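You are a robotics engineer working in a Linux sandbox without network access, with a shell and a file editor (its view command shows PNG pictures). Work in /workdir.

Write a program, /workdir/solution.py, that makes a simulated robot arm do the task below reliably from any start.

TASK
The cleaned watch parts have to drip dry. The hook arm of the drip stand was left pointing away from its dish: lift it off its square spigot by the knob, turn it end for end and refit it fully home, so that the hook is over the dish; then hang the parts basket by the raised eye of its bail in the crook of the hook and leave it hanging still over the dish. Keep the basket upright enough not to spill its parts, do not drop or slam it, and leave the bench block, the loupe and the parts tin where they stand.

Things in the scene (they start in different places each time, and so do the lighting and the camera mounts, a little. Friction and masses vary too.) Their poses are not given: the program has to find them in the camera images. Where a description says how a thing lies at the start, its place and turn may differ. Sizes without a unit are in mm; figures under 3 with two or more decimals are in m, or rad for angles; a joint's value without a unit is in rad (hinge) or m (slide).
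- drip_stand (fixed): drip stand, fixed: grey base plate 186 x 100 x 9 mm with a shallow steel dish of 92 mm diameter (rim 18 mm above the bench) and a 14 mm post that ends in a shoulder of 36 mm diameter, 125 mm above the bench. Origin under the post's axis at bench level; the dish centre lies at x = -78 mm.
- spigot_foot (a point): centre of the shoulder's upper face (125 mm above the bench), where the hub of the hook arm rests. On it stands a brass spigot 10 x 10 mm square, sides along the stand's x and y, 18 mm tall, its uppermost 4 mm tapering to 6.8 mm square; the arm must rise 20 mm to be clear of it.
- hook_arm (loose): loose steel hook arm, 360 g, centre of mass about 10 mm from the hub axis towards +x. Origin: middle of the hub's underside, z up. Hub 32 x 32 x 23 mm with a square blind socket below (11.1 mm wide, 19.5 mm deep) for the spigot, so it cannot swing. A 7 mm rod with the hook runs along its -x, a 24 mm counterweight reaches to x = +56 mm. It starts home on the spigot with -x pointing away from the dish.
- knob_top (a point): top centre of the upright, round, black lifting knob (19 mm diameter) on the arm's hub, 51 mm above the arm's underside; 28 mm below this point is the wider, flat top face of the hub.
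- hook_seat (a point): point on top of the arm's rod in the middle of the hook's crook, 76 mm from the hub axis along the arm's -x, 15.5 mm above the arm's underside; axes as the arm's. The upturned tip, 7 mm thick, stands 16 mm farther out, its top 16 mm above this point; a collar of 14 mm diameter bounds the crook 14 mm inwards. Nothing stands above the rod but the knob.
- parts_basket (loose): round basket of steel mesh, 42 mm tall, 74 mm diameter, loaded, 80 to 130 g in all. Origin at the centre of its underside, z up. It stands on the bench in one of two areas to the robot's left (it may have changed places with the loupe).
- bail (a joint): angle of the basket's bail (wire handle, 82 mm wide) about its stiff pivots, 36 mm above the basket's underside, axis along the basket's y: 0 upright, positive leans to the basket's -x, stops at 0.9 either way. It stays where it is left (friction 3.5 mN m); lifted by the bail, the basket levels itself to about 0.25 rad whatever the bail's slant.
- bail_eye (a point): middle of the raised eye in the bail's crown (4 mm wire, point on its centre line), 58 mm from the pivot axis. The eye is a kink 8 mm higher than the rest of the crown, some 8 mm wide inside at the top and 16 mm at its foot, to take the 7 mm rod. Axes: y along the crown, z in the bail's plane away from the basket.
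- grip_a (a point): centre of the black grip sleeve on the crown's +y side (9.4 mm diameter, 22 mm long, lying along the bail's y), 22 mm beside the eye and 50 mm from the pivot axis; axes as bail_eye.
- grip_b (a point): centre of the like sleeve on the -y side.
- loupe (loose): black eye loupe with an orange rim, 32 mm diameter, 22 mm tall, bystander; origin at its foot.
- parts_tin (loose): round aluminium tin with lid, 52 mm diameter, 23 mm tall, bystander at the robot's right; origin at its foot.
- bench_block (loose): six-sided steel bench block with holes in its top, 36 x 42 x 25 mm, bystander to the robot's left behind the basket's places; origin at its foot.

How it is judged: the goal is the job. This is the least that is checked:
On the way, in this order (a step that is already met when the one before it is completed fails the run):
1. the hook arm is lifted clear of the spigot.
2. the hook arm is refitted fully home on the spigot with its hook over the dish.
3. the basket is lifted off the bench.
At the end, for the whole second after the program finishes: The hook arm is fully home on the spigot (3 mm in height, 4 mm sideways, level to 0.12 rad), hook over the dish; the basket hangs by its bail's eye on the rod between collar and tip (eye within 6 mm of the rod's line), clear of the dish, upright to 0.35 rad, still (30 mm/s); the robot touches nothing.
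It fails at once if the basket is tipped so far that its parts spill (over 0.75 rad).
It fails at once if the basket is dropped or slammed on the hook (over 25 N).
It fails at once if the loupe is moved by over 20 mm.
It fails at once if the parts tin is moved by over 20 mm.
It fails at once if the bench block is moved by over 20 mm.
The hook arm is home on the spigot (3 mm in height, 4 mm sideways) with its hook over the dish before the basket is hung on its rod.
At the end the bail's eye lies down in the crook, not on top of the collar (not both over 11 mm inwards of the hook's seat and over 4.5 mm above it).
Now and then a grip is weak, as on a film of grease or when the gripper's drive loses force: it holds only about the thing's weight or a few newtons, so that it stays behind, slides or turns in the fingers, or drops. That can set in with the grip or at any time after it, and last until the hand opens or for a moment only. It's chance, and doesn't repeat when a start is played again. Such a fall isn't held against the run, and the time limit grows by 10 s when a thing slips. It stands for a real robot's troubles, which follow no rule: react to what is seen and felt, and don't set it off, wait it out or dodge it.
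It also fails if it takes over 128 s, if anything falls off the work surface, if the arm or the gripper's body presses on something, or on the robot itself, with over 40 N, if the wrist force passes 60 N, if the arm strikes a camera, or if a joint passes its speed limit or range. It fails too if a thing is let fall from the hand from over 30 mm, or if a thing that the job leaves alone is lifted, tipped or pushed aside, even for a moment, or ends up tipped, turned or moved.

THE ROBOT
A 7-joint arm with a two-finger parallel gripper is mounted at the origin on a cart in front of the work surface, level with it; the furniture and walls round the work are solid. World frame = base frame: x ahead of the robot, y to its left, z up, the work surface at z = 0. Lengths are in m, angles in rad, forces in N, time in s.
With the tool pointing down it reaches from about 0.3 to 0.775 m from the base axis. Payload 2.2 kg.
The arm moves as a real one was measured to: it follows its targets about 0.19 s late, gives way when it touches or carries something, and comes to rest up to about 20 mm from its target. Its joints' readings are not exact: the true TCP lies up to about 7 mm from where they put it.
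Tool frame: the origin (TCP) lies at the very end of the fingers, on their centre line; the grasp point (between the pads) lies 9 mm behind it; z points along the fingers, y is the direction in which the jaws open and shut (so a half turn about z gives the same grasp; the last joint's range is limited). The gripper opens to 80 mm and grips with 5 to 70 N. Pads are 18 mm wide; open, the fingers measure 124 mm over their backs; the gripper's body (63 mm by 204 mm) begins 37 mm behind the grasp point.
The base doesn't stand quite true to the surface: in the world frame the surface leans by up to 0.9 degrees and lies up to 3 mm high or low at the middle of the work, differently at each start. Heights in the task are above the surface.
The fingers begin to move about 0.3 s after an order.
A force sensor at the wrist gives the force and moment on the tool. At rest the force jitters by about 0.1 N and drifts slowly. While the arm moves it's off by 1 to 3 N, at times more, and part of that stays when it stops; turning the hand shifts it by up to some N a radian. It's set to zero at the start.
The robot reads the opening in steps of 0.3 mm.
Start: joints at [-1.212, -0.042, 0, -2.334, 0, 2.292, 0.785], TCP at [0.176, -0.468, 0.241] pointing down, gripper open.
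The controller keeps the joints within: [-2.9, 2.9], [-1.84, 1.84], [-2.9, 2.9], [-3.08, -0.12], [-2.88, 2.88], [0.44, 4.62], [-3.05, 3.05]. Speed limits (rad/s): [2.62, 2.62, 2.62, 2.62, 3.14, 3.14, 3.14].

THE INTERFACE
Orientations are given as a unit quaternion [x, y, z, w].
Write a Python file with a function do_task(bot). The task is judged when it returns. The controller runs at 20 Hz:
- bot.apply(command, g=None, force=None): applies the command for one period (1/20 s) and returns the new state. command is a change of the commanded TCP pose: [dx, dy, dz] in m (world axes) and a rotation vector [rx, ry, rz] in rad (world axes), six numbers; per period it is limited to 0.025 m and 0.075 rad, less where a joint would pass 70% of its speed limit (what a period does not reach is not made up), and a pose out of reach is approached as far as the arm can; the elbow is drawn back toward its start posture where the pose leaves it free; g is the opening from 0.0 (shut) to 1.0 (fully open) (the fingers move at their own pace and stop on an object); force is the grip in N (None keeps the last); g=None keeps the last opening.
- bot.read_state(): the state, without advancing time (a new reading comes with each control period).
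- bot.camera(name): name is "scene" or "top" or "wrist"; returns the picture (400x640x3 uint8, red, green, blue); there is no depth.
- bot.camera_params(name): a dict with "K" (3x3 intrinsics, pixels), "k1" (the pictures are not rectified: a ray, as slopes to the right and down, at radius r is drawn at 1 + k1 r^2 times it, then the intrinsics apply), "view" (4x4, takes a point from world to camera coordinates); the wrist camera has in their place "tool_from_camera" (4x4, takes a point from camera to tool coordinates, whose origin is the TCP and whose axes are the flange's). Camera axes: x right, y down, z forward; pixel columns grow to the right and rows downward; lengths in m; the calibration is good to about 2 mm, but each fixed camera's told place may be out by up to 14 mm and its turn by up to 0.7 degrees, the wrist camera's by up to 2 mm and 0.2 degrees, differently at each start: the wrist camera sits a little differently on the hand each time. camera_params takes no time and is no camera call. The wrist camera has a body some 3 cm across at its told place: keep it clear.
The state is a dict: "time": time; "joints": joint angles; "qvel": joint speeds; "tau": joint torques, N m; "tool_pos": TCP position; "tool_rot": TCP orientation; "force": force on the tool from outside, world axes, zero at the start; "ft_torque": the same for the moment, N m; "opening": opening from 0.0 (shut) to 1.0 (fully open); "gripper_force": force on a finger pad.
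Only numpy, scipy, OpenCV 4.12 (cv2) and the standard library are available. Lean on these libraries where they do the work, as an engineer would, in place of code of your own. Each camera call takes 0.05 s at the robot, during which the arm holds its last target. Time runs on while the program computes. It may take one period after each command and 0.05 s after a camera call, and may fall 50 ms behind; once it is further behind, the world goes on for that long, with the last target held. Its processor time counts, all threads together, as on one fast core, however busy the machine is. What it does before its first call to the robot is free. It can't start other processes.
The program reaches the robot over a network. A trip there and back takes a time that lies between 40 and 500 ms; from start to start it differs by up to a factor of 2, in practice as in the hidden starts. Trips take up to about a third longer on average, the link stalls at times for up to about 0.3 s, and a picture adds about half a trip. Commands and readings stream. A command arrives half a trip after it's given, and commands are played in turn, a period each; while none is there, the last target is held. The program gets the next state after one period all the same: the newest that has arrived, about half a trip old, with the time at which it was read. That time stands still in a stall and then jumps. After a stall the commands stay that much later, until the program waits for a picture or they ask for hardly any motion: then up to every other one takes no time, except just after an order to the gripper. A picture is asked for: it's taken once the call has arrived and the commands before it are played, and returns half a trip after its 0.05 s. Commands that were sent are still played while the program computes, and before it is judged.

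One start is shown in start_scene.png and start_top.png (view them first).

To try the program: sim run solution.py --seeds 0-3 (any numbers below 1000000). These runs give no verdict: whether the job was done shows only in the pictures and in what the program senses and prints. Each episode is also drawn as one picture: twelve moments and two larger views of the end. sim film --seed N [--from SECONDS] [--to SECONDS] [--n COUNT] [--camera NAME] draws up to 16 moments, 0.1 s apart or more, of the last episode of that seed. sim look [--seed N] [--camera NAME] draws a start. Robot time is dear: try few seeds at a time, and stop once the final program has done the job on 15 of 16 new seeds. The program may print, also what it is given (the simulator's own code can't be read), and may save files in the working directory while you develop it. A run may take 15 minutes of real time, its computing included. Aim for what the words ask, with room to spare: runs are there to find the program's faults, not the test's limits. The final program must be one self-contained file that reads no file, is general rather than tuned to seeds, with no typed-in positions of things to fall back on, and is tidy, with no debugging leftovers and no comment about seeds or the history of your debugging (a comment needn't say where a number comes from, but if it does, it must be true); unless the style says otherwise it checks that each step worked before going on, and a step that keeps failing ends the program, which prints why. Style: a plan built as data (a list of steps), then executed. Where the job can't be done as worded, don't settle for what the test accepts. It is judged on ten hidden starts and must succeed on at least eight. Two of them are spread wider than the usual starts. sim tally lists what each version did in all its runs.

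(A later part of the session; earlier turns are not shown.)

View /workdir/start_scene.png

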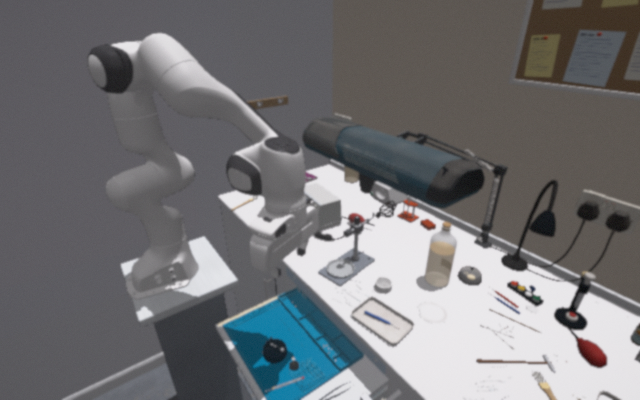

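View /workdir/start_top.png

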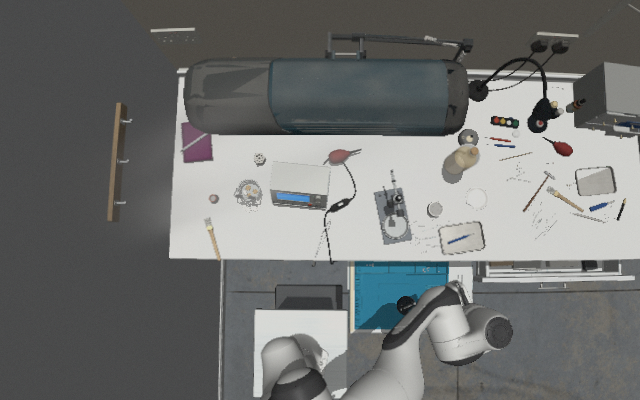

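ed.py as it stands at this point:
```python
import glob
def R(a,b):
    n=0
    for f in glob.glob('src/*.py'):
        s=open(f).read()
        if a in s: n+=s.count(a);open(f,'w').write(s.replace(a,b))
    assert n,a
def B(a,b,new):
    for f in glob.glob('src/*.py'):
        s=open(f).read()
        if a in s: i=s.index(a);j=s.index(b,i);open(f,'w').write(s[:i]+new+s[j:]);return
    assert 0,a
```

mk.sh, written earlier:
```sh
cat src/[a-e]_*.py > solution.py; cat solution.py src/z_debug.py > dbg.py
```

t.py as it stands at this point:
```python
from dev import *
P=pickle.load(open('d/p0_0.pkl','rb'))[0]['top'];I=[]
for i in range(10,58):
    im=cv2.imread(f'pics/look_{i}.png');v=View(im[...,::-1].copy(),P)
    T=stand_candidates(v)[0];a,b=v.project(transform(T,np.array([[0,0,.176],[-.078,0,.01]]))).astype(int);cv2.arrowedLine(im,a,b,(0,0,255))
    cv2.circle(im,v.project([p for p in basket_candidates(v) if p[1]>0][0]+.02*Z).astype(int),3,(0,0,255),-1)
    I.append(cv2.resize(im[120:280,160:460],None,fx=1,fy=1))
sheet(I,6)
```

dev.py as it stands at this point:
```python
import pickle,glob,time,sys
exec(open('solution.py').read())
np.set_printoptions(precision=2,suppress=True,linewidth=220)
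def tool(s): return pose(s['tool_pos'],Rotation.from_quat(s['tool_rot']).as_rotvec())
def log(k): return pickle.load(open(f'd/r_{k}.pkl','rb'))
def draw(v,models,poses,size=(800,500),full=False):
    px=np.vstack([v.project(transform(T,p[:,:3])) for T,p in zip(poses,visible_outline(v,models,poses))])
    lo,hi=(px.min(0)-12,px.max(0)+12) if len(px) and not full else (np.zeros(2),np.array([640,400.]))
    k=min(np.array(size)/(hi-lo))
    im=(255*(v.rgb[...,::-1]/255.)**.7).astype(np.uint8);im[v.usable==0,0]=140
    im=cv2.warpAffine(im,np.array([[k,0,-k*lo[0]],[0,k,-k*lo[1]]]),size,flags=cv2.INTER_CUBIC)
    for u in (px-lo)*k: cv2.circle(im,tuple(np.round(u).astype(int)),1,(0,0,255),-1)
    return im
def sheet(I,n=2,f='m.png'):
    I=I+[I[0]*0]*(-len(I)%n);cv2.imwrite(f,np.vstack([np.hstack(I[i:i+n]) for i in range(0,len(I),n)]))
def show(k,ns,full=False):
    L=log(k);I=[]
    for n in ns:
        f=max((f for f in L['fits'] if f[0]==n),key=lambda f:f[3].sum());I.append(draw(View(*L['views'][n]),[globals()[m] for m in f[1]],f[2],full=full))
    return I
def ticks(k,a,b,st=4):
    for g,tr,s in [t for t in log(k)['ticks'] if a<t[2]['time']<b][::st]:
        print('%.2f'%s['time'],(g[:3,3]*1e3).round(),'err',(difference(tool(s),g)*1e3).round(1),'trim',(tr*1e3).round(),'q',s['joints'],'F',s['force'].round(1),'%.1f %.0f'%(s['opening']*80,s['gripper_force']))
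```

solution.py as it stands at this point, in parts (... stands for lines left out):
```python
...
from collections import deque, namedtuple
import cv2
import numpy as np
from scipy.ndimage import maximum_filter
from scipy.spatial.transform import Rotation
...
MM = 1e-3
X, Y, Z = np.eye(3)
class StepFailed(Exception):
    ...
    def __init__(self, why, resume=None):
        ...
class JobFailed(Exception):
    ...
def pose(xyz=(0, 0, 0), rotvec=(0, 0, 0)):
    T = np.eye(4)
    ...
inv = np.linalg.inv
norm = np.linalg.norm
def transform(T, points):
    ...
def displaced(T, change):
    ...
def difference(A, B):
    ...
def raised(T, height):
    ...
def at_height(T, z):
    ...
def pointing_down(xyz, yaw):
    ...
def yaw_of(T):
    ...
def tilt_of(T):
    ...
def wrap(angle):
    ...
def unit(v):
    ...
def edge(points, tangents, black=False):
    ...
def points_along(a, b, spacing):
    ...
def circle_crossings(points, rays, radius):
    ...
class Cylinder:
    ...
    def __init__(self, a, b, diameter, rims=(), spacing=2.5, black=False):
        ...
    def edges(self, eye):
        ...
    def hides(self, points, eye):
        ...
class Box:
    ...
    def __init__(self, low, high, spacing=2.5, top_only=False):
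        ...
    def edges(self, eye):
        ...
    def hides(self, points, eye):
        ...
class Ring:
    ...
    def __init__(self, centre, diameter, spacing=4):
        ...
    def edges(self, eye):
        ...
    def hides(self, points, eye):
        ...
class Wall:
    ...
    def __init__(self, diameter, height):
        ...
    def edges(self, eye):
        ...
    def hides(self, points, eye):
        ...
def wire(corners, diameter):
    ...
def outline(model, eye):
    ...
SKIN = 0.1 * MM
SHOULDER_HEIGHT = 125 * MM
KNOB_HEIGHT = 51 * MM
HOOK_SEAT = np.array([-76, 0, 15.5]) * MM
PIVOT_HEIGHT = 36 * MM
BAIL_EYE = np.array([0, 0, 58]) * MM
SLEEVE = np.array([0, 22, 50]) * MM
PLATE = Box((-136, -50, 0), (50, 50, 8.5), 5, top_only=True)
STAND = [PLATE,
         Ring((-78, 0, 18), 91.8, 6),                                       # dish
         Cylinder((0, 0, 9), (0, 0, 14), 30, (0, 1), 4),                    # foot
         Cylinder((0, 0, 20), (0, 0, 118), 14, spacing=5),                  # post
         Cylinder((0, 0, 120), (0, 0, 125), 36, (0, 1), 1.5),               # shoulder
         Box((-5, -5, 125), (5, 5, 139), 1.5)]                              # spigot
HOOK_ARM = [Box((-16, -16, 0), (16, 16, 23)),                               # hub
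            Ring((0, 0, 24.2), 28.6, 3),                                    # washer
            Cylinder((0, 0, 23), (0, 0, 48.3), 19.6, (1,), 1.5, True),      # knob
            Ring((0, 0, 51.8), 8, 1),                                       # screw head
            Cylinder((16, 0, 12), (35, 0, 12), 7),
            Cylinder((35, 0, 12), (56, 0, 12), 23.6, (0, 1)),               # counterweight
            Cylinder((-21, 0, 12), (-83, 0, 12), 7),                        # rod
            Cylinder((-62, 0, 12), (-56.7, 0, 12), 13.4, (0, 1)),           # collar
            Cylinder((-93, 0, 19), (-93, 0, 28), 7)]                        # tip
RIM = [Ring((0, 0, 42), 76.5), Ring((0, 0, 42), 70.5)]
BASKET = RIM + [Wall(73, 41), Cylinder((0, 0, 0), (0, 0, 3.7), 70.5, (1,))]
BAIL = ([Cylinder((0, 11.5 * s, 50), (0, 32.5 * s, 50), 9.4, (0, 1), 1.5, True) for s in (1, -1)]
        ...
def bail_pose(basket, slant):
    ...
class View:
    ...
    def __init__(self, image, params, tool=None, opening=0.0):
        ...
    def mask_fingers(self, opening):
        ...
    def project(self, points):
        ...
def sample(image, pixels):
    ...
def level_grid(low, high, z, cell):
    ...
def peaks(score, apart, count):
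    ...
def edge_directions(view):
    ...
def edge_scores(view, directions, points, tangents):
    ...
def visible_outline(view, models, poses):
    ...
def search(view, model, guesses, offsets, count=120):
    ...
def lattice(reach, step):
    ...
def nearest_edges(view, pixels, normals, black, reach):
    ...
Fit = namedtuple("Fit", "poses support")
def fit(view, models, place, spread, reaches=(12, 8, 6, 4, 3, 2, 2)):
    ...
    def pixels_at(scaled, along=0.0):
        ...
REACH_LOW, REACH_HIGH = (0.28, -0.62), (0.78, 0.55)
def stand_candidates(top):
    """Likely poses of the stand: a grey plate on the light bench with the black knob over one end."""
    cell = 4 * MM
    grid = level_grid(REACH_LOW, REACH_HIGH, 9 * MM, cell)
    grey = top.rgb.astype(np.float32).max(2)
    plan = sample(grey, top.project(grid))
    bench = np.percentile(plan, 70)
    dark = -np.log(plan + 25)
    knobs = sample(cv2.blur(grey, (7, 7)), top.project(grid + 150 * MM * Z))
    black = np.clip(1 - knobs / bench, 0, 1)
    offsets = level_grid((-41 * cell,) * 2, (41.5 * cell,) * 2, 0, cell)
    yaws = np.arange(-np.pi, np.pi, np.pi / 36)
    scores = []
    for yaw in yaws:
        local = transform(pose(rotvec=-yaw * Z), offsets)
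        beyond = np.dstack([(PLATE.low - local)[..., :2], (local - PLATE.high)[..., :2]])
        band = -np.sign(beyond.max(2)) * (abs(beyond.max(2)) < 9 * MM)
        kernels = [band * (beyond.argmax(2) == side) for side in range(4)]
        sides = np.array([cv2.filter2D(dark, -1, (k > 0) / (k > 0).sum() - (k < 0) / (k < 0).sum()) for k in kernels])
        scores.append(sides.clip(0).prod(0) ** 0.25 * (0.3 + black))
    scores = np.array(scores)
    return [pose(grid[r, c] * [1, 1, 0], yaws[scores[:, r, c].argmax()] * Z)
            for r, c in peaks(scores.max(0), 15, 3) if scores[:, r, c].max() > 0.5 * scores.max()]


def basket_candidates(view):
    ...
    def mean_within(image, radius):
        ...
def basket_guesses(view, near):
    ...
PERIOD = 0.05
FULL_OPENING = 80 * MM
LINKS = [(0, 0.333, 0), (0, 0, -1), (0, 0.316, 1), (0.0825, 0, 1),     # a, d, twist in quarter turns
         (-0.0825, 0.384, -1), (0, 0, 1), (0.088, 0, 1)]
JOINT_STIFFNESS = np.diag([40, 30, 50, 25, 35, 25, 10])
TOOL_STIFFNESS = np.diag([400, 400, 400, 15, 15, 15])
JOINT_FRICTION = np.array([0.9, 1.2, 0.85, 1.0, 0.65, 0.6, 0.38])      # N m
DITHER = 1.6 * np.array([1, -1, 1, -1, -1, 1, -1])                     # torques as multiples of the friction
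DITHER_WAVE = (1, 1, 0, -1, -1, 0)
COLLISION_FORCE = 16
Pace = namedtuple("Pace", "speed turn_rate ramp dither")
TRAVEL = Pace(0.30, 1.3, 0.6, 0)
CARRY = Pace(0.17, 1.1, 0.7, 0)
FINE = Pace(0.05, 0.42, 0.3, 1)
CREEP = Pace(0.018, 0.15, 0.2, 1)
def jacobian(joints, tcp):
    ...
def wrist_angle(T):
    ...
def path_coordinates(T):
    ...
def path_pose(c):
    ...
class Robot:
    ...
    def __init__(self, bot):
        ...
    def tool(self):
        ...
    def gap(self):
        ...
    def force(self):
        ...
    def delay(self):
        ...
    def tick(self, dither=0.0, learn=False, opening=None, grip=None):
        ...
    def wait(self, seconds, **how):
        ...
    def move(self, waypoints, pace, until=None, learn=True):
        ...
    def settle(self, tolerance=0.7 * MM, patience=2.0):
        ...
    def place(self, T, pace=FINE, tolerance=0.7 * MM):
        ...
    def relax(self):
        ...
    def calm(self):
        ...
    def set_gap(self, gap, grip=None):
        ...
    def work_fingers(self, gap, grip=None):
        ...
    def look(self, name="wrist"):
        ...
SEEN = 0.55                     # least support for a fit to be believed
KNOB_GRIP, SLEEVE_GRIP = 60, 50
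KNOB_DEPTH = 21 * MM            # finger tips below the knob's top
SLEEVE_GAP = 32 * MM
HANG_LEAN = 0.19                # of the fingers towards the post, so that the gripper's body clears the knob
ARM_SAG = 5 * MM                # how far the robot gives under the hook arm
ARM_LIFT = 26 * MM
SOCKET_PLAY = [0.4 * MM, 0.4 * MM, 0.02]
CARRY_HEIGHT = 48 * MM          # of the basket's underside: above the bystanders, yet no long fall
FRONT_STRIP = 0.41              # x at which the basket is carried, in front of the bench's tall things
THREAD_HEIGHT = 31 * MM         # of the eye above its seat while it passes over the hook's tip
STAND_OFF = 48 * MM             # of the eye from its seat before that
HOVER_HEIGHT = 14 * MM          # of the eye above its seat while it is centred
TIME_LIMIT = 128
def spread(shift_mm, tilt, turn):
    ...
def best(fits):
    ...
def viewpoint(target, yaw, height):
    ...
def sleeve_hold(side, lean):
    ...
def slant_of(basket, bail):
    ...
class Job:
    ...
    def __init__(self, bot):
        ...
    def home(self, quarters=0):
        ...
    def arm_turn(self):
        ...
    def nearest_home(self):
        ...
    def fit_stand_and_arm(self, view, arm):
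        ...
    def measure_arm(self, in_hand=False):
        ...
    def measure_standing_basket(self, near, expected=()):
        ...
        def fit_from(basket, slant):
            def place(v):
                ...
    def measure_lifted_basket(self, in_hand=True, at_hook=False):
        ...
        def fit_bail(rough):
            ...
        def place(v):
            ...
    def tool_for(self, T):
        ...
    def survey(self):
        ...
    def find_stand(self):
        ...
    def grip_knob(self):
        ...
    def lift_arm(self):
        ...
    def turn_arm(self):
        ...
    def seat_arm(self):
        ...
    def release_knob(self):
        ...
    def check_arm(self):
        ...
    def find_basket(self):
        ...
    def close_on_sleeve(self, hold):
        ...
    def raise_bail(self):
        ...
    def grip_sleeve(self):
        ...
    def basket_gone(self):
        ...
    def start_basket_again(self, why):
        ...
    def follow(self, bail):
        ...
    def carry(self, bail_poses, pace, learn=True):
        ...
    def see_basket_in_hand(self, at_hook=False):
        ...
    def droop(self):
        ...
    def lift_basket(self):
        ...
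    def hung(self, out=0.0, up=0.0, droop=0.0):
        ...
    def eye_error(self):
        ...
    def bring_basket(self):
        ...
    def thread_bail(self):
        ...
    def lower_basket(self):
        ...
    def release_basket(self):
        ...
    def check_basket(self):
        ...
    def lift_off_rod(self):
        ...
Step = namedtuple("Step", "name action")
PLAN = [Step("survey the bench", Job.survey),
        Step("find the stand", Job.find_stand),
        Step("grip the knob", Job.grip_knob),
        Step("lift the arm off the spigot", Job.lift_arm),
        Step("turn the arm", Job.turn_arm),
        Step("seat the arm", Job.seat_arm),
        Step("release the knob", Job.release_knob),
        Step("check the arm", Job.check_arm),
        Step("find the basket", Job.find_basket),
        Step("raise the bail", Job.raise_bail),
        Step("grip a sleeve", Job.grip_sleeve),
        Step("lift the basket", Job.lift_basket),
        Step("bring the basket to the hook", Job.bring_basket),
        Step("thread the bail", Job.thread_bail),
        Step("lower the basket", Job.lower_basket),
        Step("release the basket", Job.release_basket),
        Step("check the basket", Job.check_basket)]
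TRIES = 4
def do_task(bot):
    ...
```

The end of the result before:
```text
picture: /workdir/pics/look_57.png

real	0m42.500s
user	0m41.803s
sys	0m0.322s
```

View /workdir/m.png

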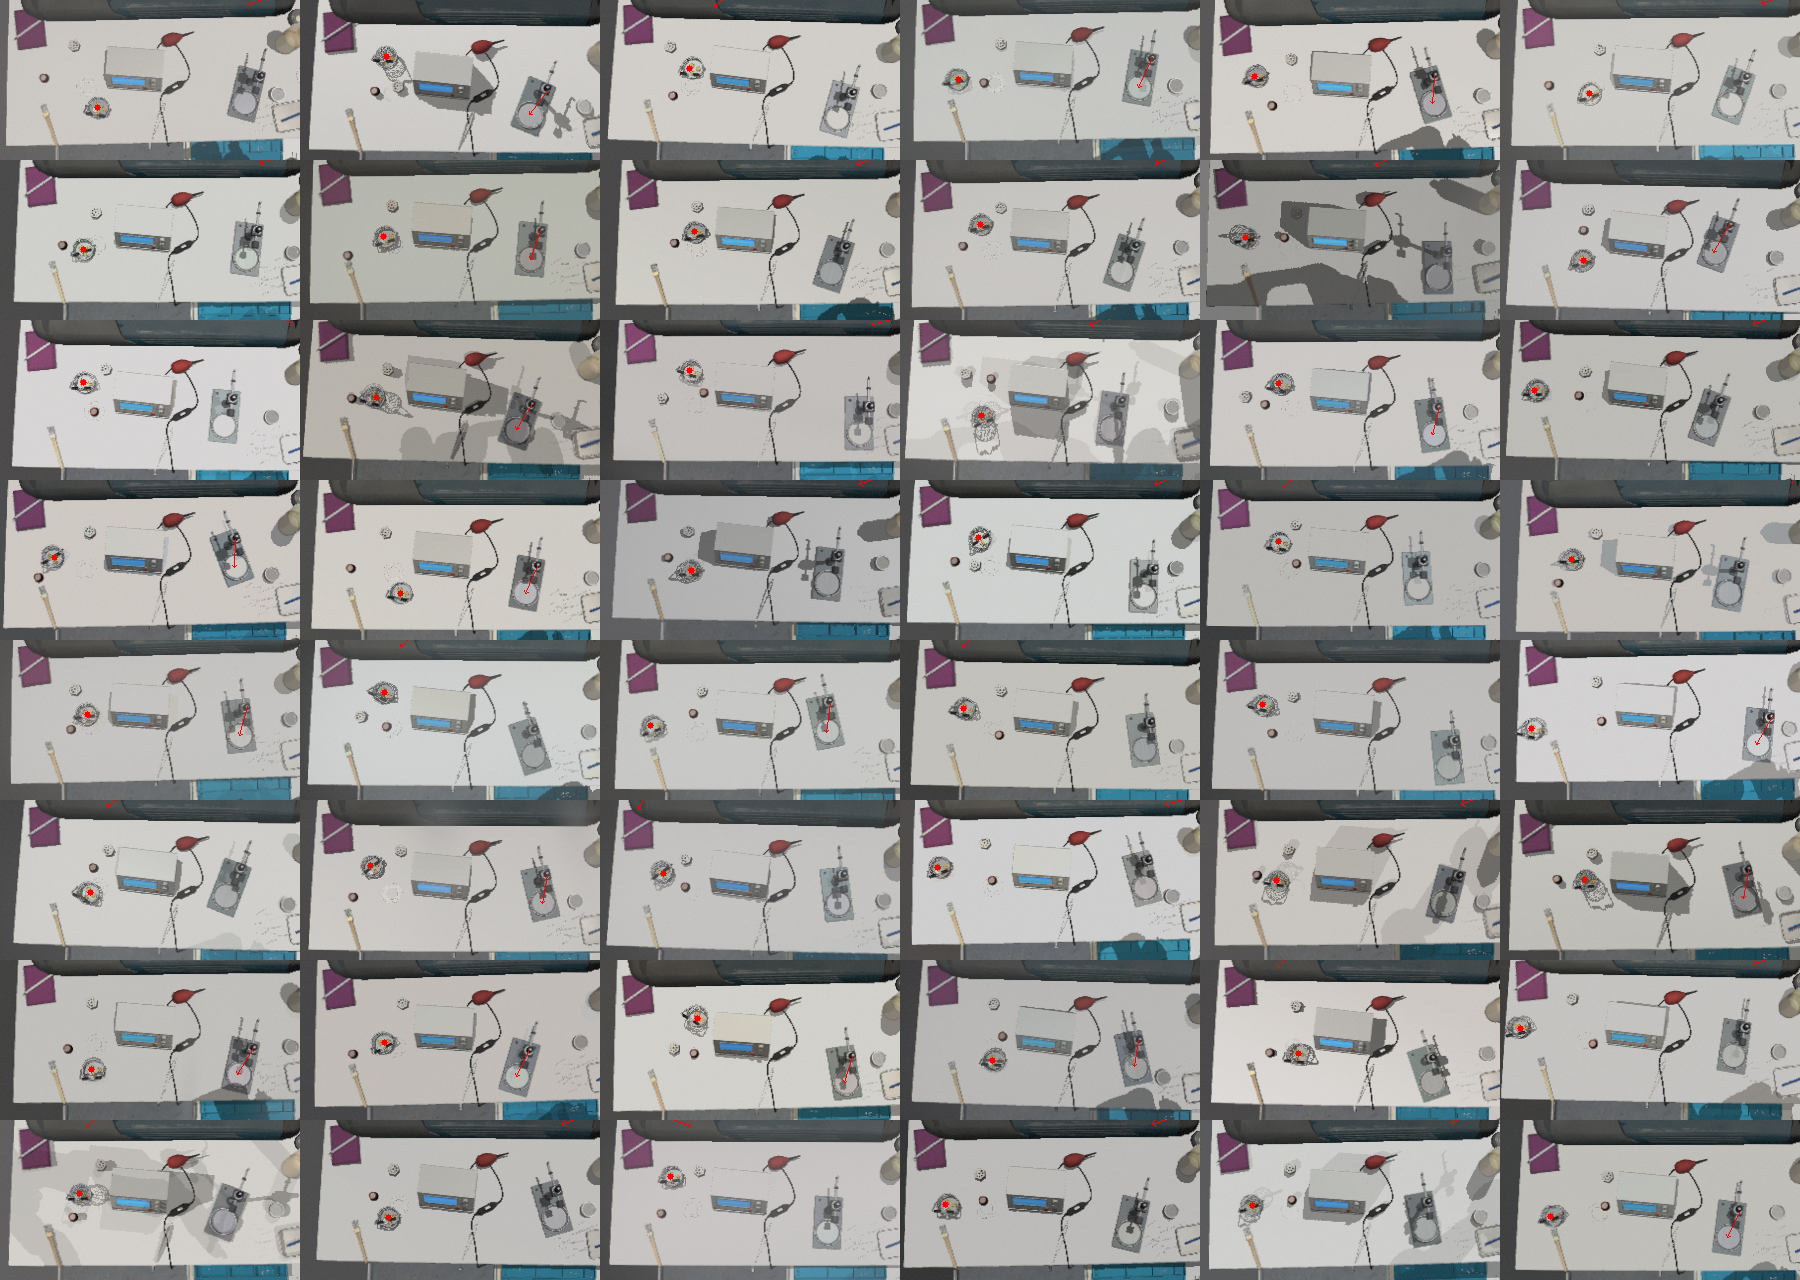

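```bash
cd /workdir; python3 - <<'E'
from ed import *
B("    cell = 4 * MM\n    grid = level_grid(REACH_LOW, REACH_HIGH, 9","    scores = np.array(scores)",'''    cell, margin = 4 * MM, 41
    wide = level_grid(np.subtract(REACH_LOW, margin * cell), np.add(REACH_HIGH, margin * cell), 9 * MM, cell)
    grid = wide[margin:-margin, margin:-margin]
    grey = top.rgb.astype(np.float32).max(2)
    plan = cv2.blur(np.log(sample(grey, top.project(wide)) + 25), (2, 2))
    bench = np.percentile(sample(grey, top.project(grid)), 70)
    black = np.clip(1 - sample(cv2.blur(grey, (7, 7)), top.project(grid + 150 * MM * Z)) / bench, 0, 1)

    def brightness(points, yaw):
        """Mean brightness at points of the plate, for every place of the stand on the grid."""
        cells = np.rint(transform(pose(rotvec=yaw * Z), points)[:, :2] / cell).astype(int) + margin
        return sum(plan[r:r + grid.shape[0], c:c + grid.shape[1]] for c, r in cells) / len(cells)

    sides = [(rows[::3, :3], 6 * MM * unit((rows[:, :3].mean(0) - (PLATE.low + PLATE.high) / 2) * [1, 1, 0]))
             for rows in PLATE.lines]
    yaws = np.arange(-np.pi, np.pi, np.pi / 36)
    scores = []
    for yaw in yaws:
        contrasts = [brightness(side + out, yaw) - brightness(side - out, yaw) for side, out in sides]
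        scores.append(np.clip(contrasts, 0, 0.6).prod(0) ** 0.25 * (0.3 + black))
''')
E
sh mk.sh; cat >> t.py <<'E'
t=time.time();print([len(stand_candidates(View(cv2.imread(f'pics/look_{i}.png')[...,::-1].copy(),P))) for i in range(10,58)],(time.time()-t)/48)
E
python3 t.py
```

View /workdir/m.png

```text
[3, 3, 3, 2, 2, 3, 3, 2, 2, 3, 2, 2, 3, 3, 3, 2, 3, 3, 1, 2, 1, 3, 3, 3, 2, 2, 3, 3, 3, 3, 2, 2, 3, 3, 2, 2, 3, 3, 3, 2, 3, 2, 2, 2, 3, 1, 2, 3] 0.15134790043036142
```

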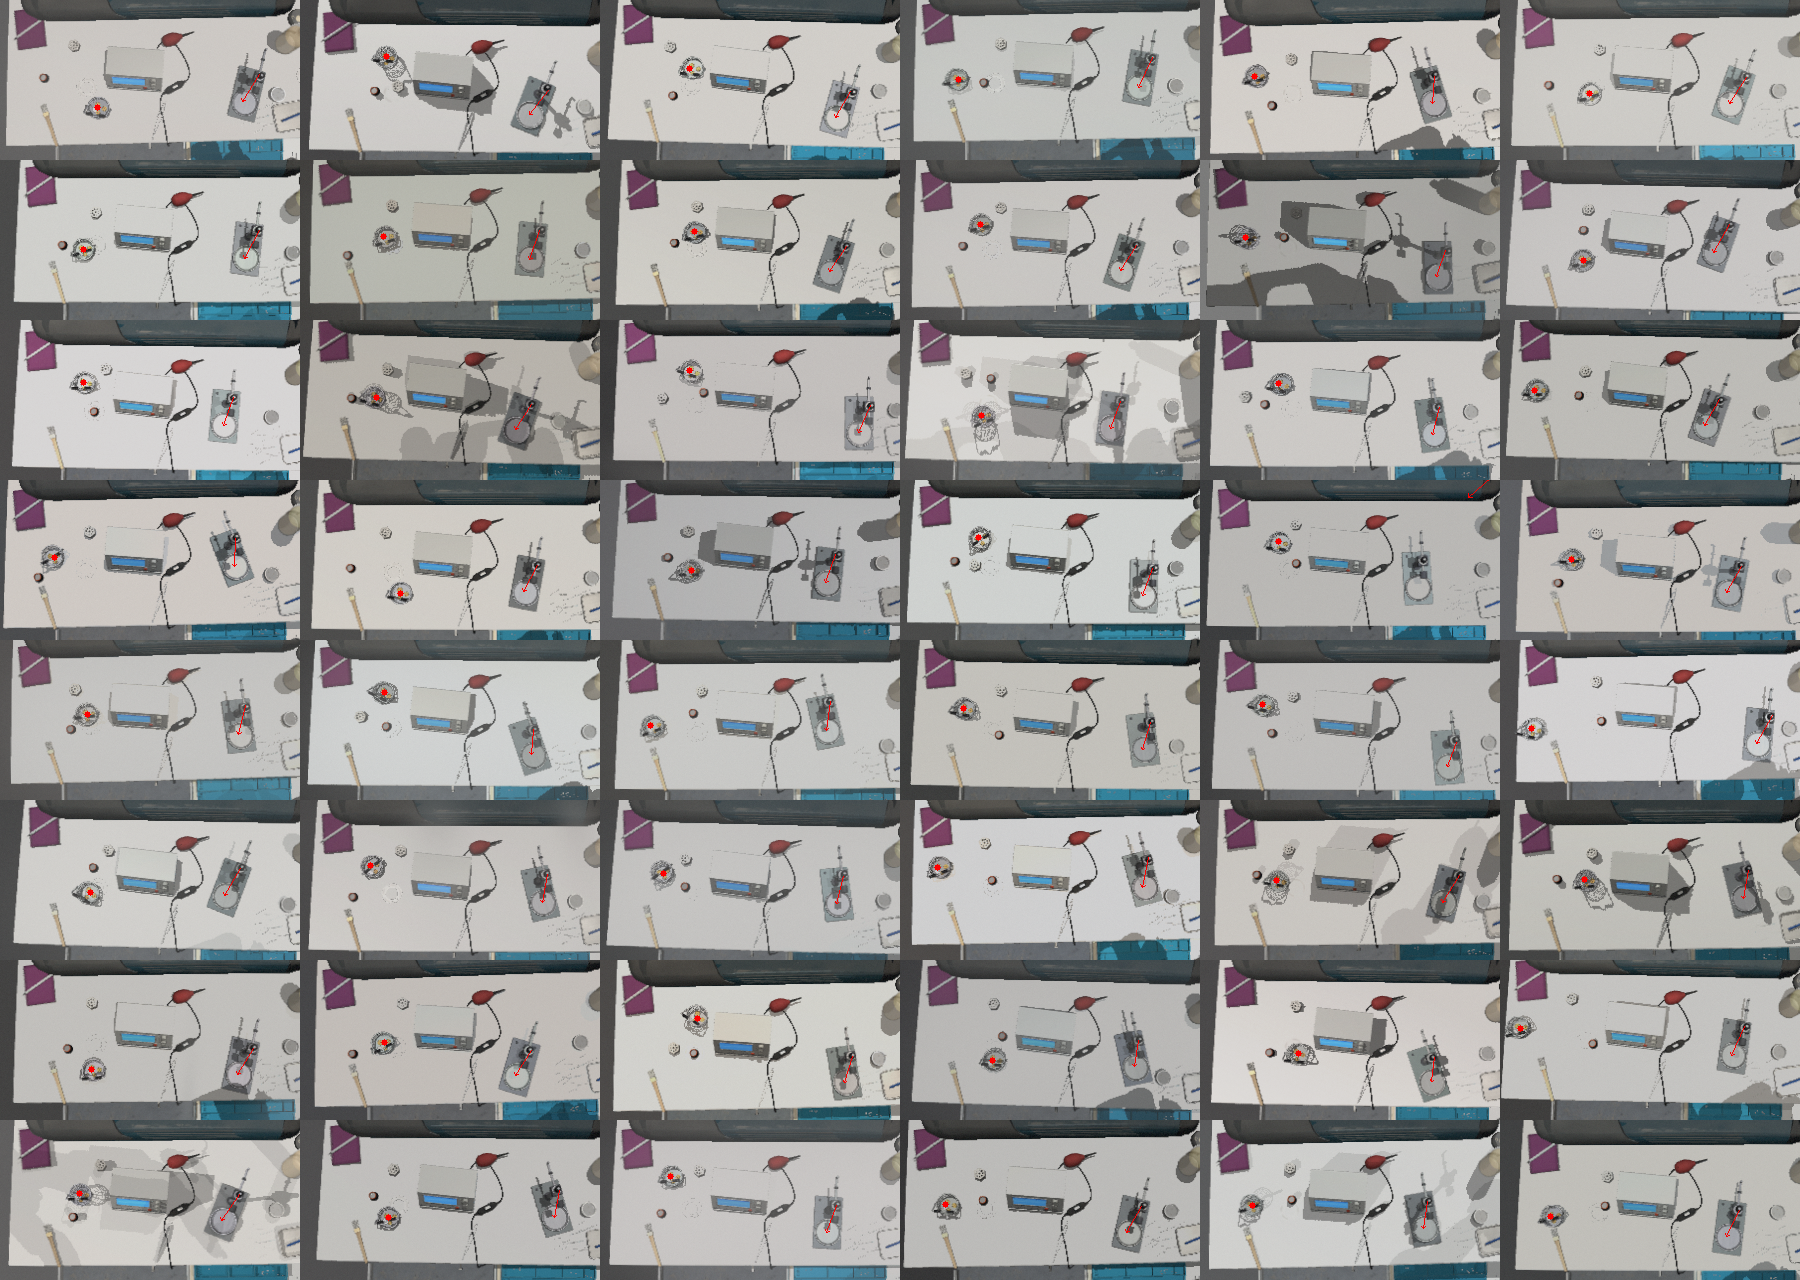

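```bash
cd /workdir; python3 - <<'E'
from ed import *
B("        contrasts = [","    scores = np.array(scores)",'''        outside, inside = (np.array([brightness(side + way * out, yaw) for side, out in sides]) for way in (1, -1))
        on_bench = np.minimum(np.exp(outside.mean(0)) / (bench + 25), 0.8) ** 2
        scores.append(np.clip(outside - inside, 0, 0.4).prod(0) ** 0.5 * (0.3 + black) * on_bench)
''')
R("> 0.5 * scores.max()","> 0.4 * scores.max()")
E
sh mk.sh; cat > t.py <<'E'
exec(open('dev.py').read().replace("open('solution.py').read()","open('solution.py').read().replace('    scores = np.array(scores)','    scores = np.array(scores);globals().update(SC=scores.max(0),GR=grid)')"))
P=pickle.load(open('d/p0_0.pkl','rb'))[0]['top'];R=[]
for i in range(10,58):
    v=View(cv2.imread(f'pics/look_{i}.png')[...,::-1].copy(),P);T=stand_candidates(v)[0];d=norm(GR-T[:3,3],axis=2)
    R.append([*T[:2,3],yaw_of(T),SC[d>.2].max()/SC.max(),SC[d>.05].max()/SC.max(),*[p for p in basket_candidates(v) if p[1]>0][0][:2]])
R=np.array(R);print(R.min(0),R.argmin(0)+10,R.max(0),R.argmax(0)+10,sep='\n')
E
python3 t.py; rm d/r_*; sim run dbg.py --seeds 2,12,20,48,51 | cut -c1-200
```

```text
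[ 0.42 -0.4  -0.44  0.11  0.39  0.4   0.15]
[38 39 52 56 15 29 29]
[ 0.56 -0.23  0.35  0.9   0.9   0.62  0.43]
[13 27 28 32 32 24 51]
seed 2: ran (103.58 s, 3.48 s of it while the program computed)
  peaks (forces smoothed over 0.04 s; joint_speed as a share of its limit): {'wrist_N': 4.98, 'joint_speed': 0.4}
  printed:
    id 63624
    20.1 s, lift the arm off the spigot: the hook arm slid in the fingers
    Done: the hook arm is turned and the basket hangs over the dish.
       v21 101.9 [0.8  0.91 0.87 0.9 ] basket [ 499.84 -291.97   48.72] yaw -0.34 tilt 0.07 slant -0.09 eye/tool [21.89 -3.26 29.52] droop -0.03 EYE [1.83 1.8  0.35]
seed 12: ran (104.91 s, 4.1 s of it while the program computed)
  peaks (forces smoothed over 0.04 s; joint_speed as a share of its limit): {'wrist_N': 19.76, 'joint_speed': 0.38}
  printed:
    id 30093
    56.3 s, grip a sleeve: the bail is not as expected
    Done: the hook arm is turned and the basket hangs over the dish.
       v23 103.2 [0.88 0.92 0.91 0.93] basket [ 420.6  -348.51   54.79] yaw -0.27 tilt 0.02 slant -0.04 eye/tool [24.47 -2.28 30.13] droop -0.02 EYE [ 0.3  -0.03 -0.6 ]
seed 20: ran (87.64 s, 4.38 s of it while the program computed)
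  peaks (forces smoothed over 0.04 s; joint_speed as a share of its limit): {'wrist_N': 5.3, 'joint_speed': 0.35}
  printed:
    id 39105
    Done: the hook arm is turned and the basket hangs over the dish.
       v23 86.0 [0.78 0.89 0.85 0.88] basket [ 405.03 -355.61   54.64] yaw -0.01 tilt 0.07 slant -0.06 eye/tool [22.24 -2.26 30.19] droop -0.05 EYE [ 0.51  1.51 -0.23]
seed 48: stopped at 36.79 s: the arm or the gripper's body pressed on something with over 40 N (gripper body/arm wrist3 on bench_lamp_c0) (36.79 s, 1.85 s of it while the program computed)
  peaks (forces smoothed over 0.04 s; joint_speed as a share of its limit): {'wrist_N': 41.37, 'joint_speed': 0.35}
  printed:
    id 15839
    33.8 s, find the basket: the hand ran into something
    35.8 raise the bail | F [-33.6   -6.56   4.68] gap 32.0 gf 0 trim [  0.82   0.6    5.4  -20.29 -13.72  -0.74] err [48.72 12.61 -2.39] d7
seed 51: stopped at 47.38 s: the arm or the gripper's body pressed on something with over 40 N (arm wrist1 on wall_x0_c0) (47.38 s, 1.56 s of it while the program computed)
  peaks (forces smoothed over 0.04 s; joint_speed as a share of its limit): {'wrist_N': 6.64, 'joint_speed': 0.45}
  printed:
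    id 76415
       v10 40.2 [0.89 0.9 ] basket [568.78 412.61  -1.42] yaw 0.24 tilt 0.01 slant -0.66 eye/tool [-19.66  -4.91  19.47] droop -0.01
seed 2 drawn, picture: /workdir/pics/film_21_2.png
seed 12 drawn, picture: /workdir/pics/film_21_12.png
seed 20 drawn, picture: /workdir/pics/film_21_20.png
seed 48 drawn, picture: /workdir/pics/film_21_48.png
seed 51 drawn, picture: /workdir/pics/film_21_51.png
5 run
```

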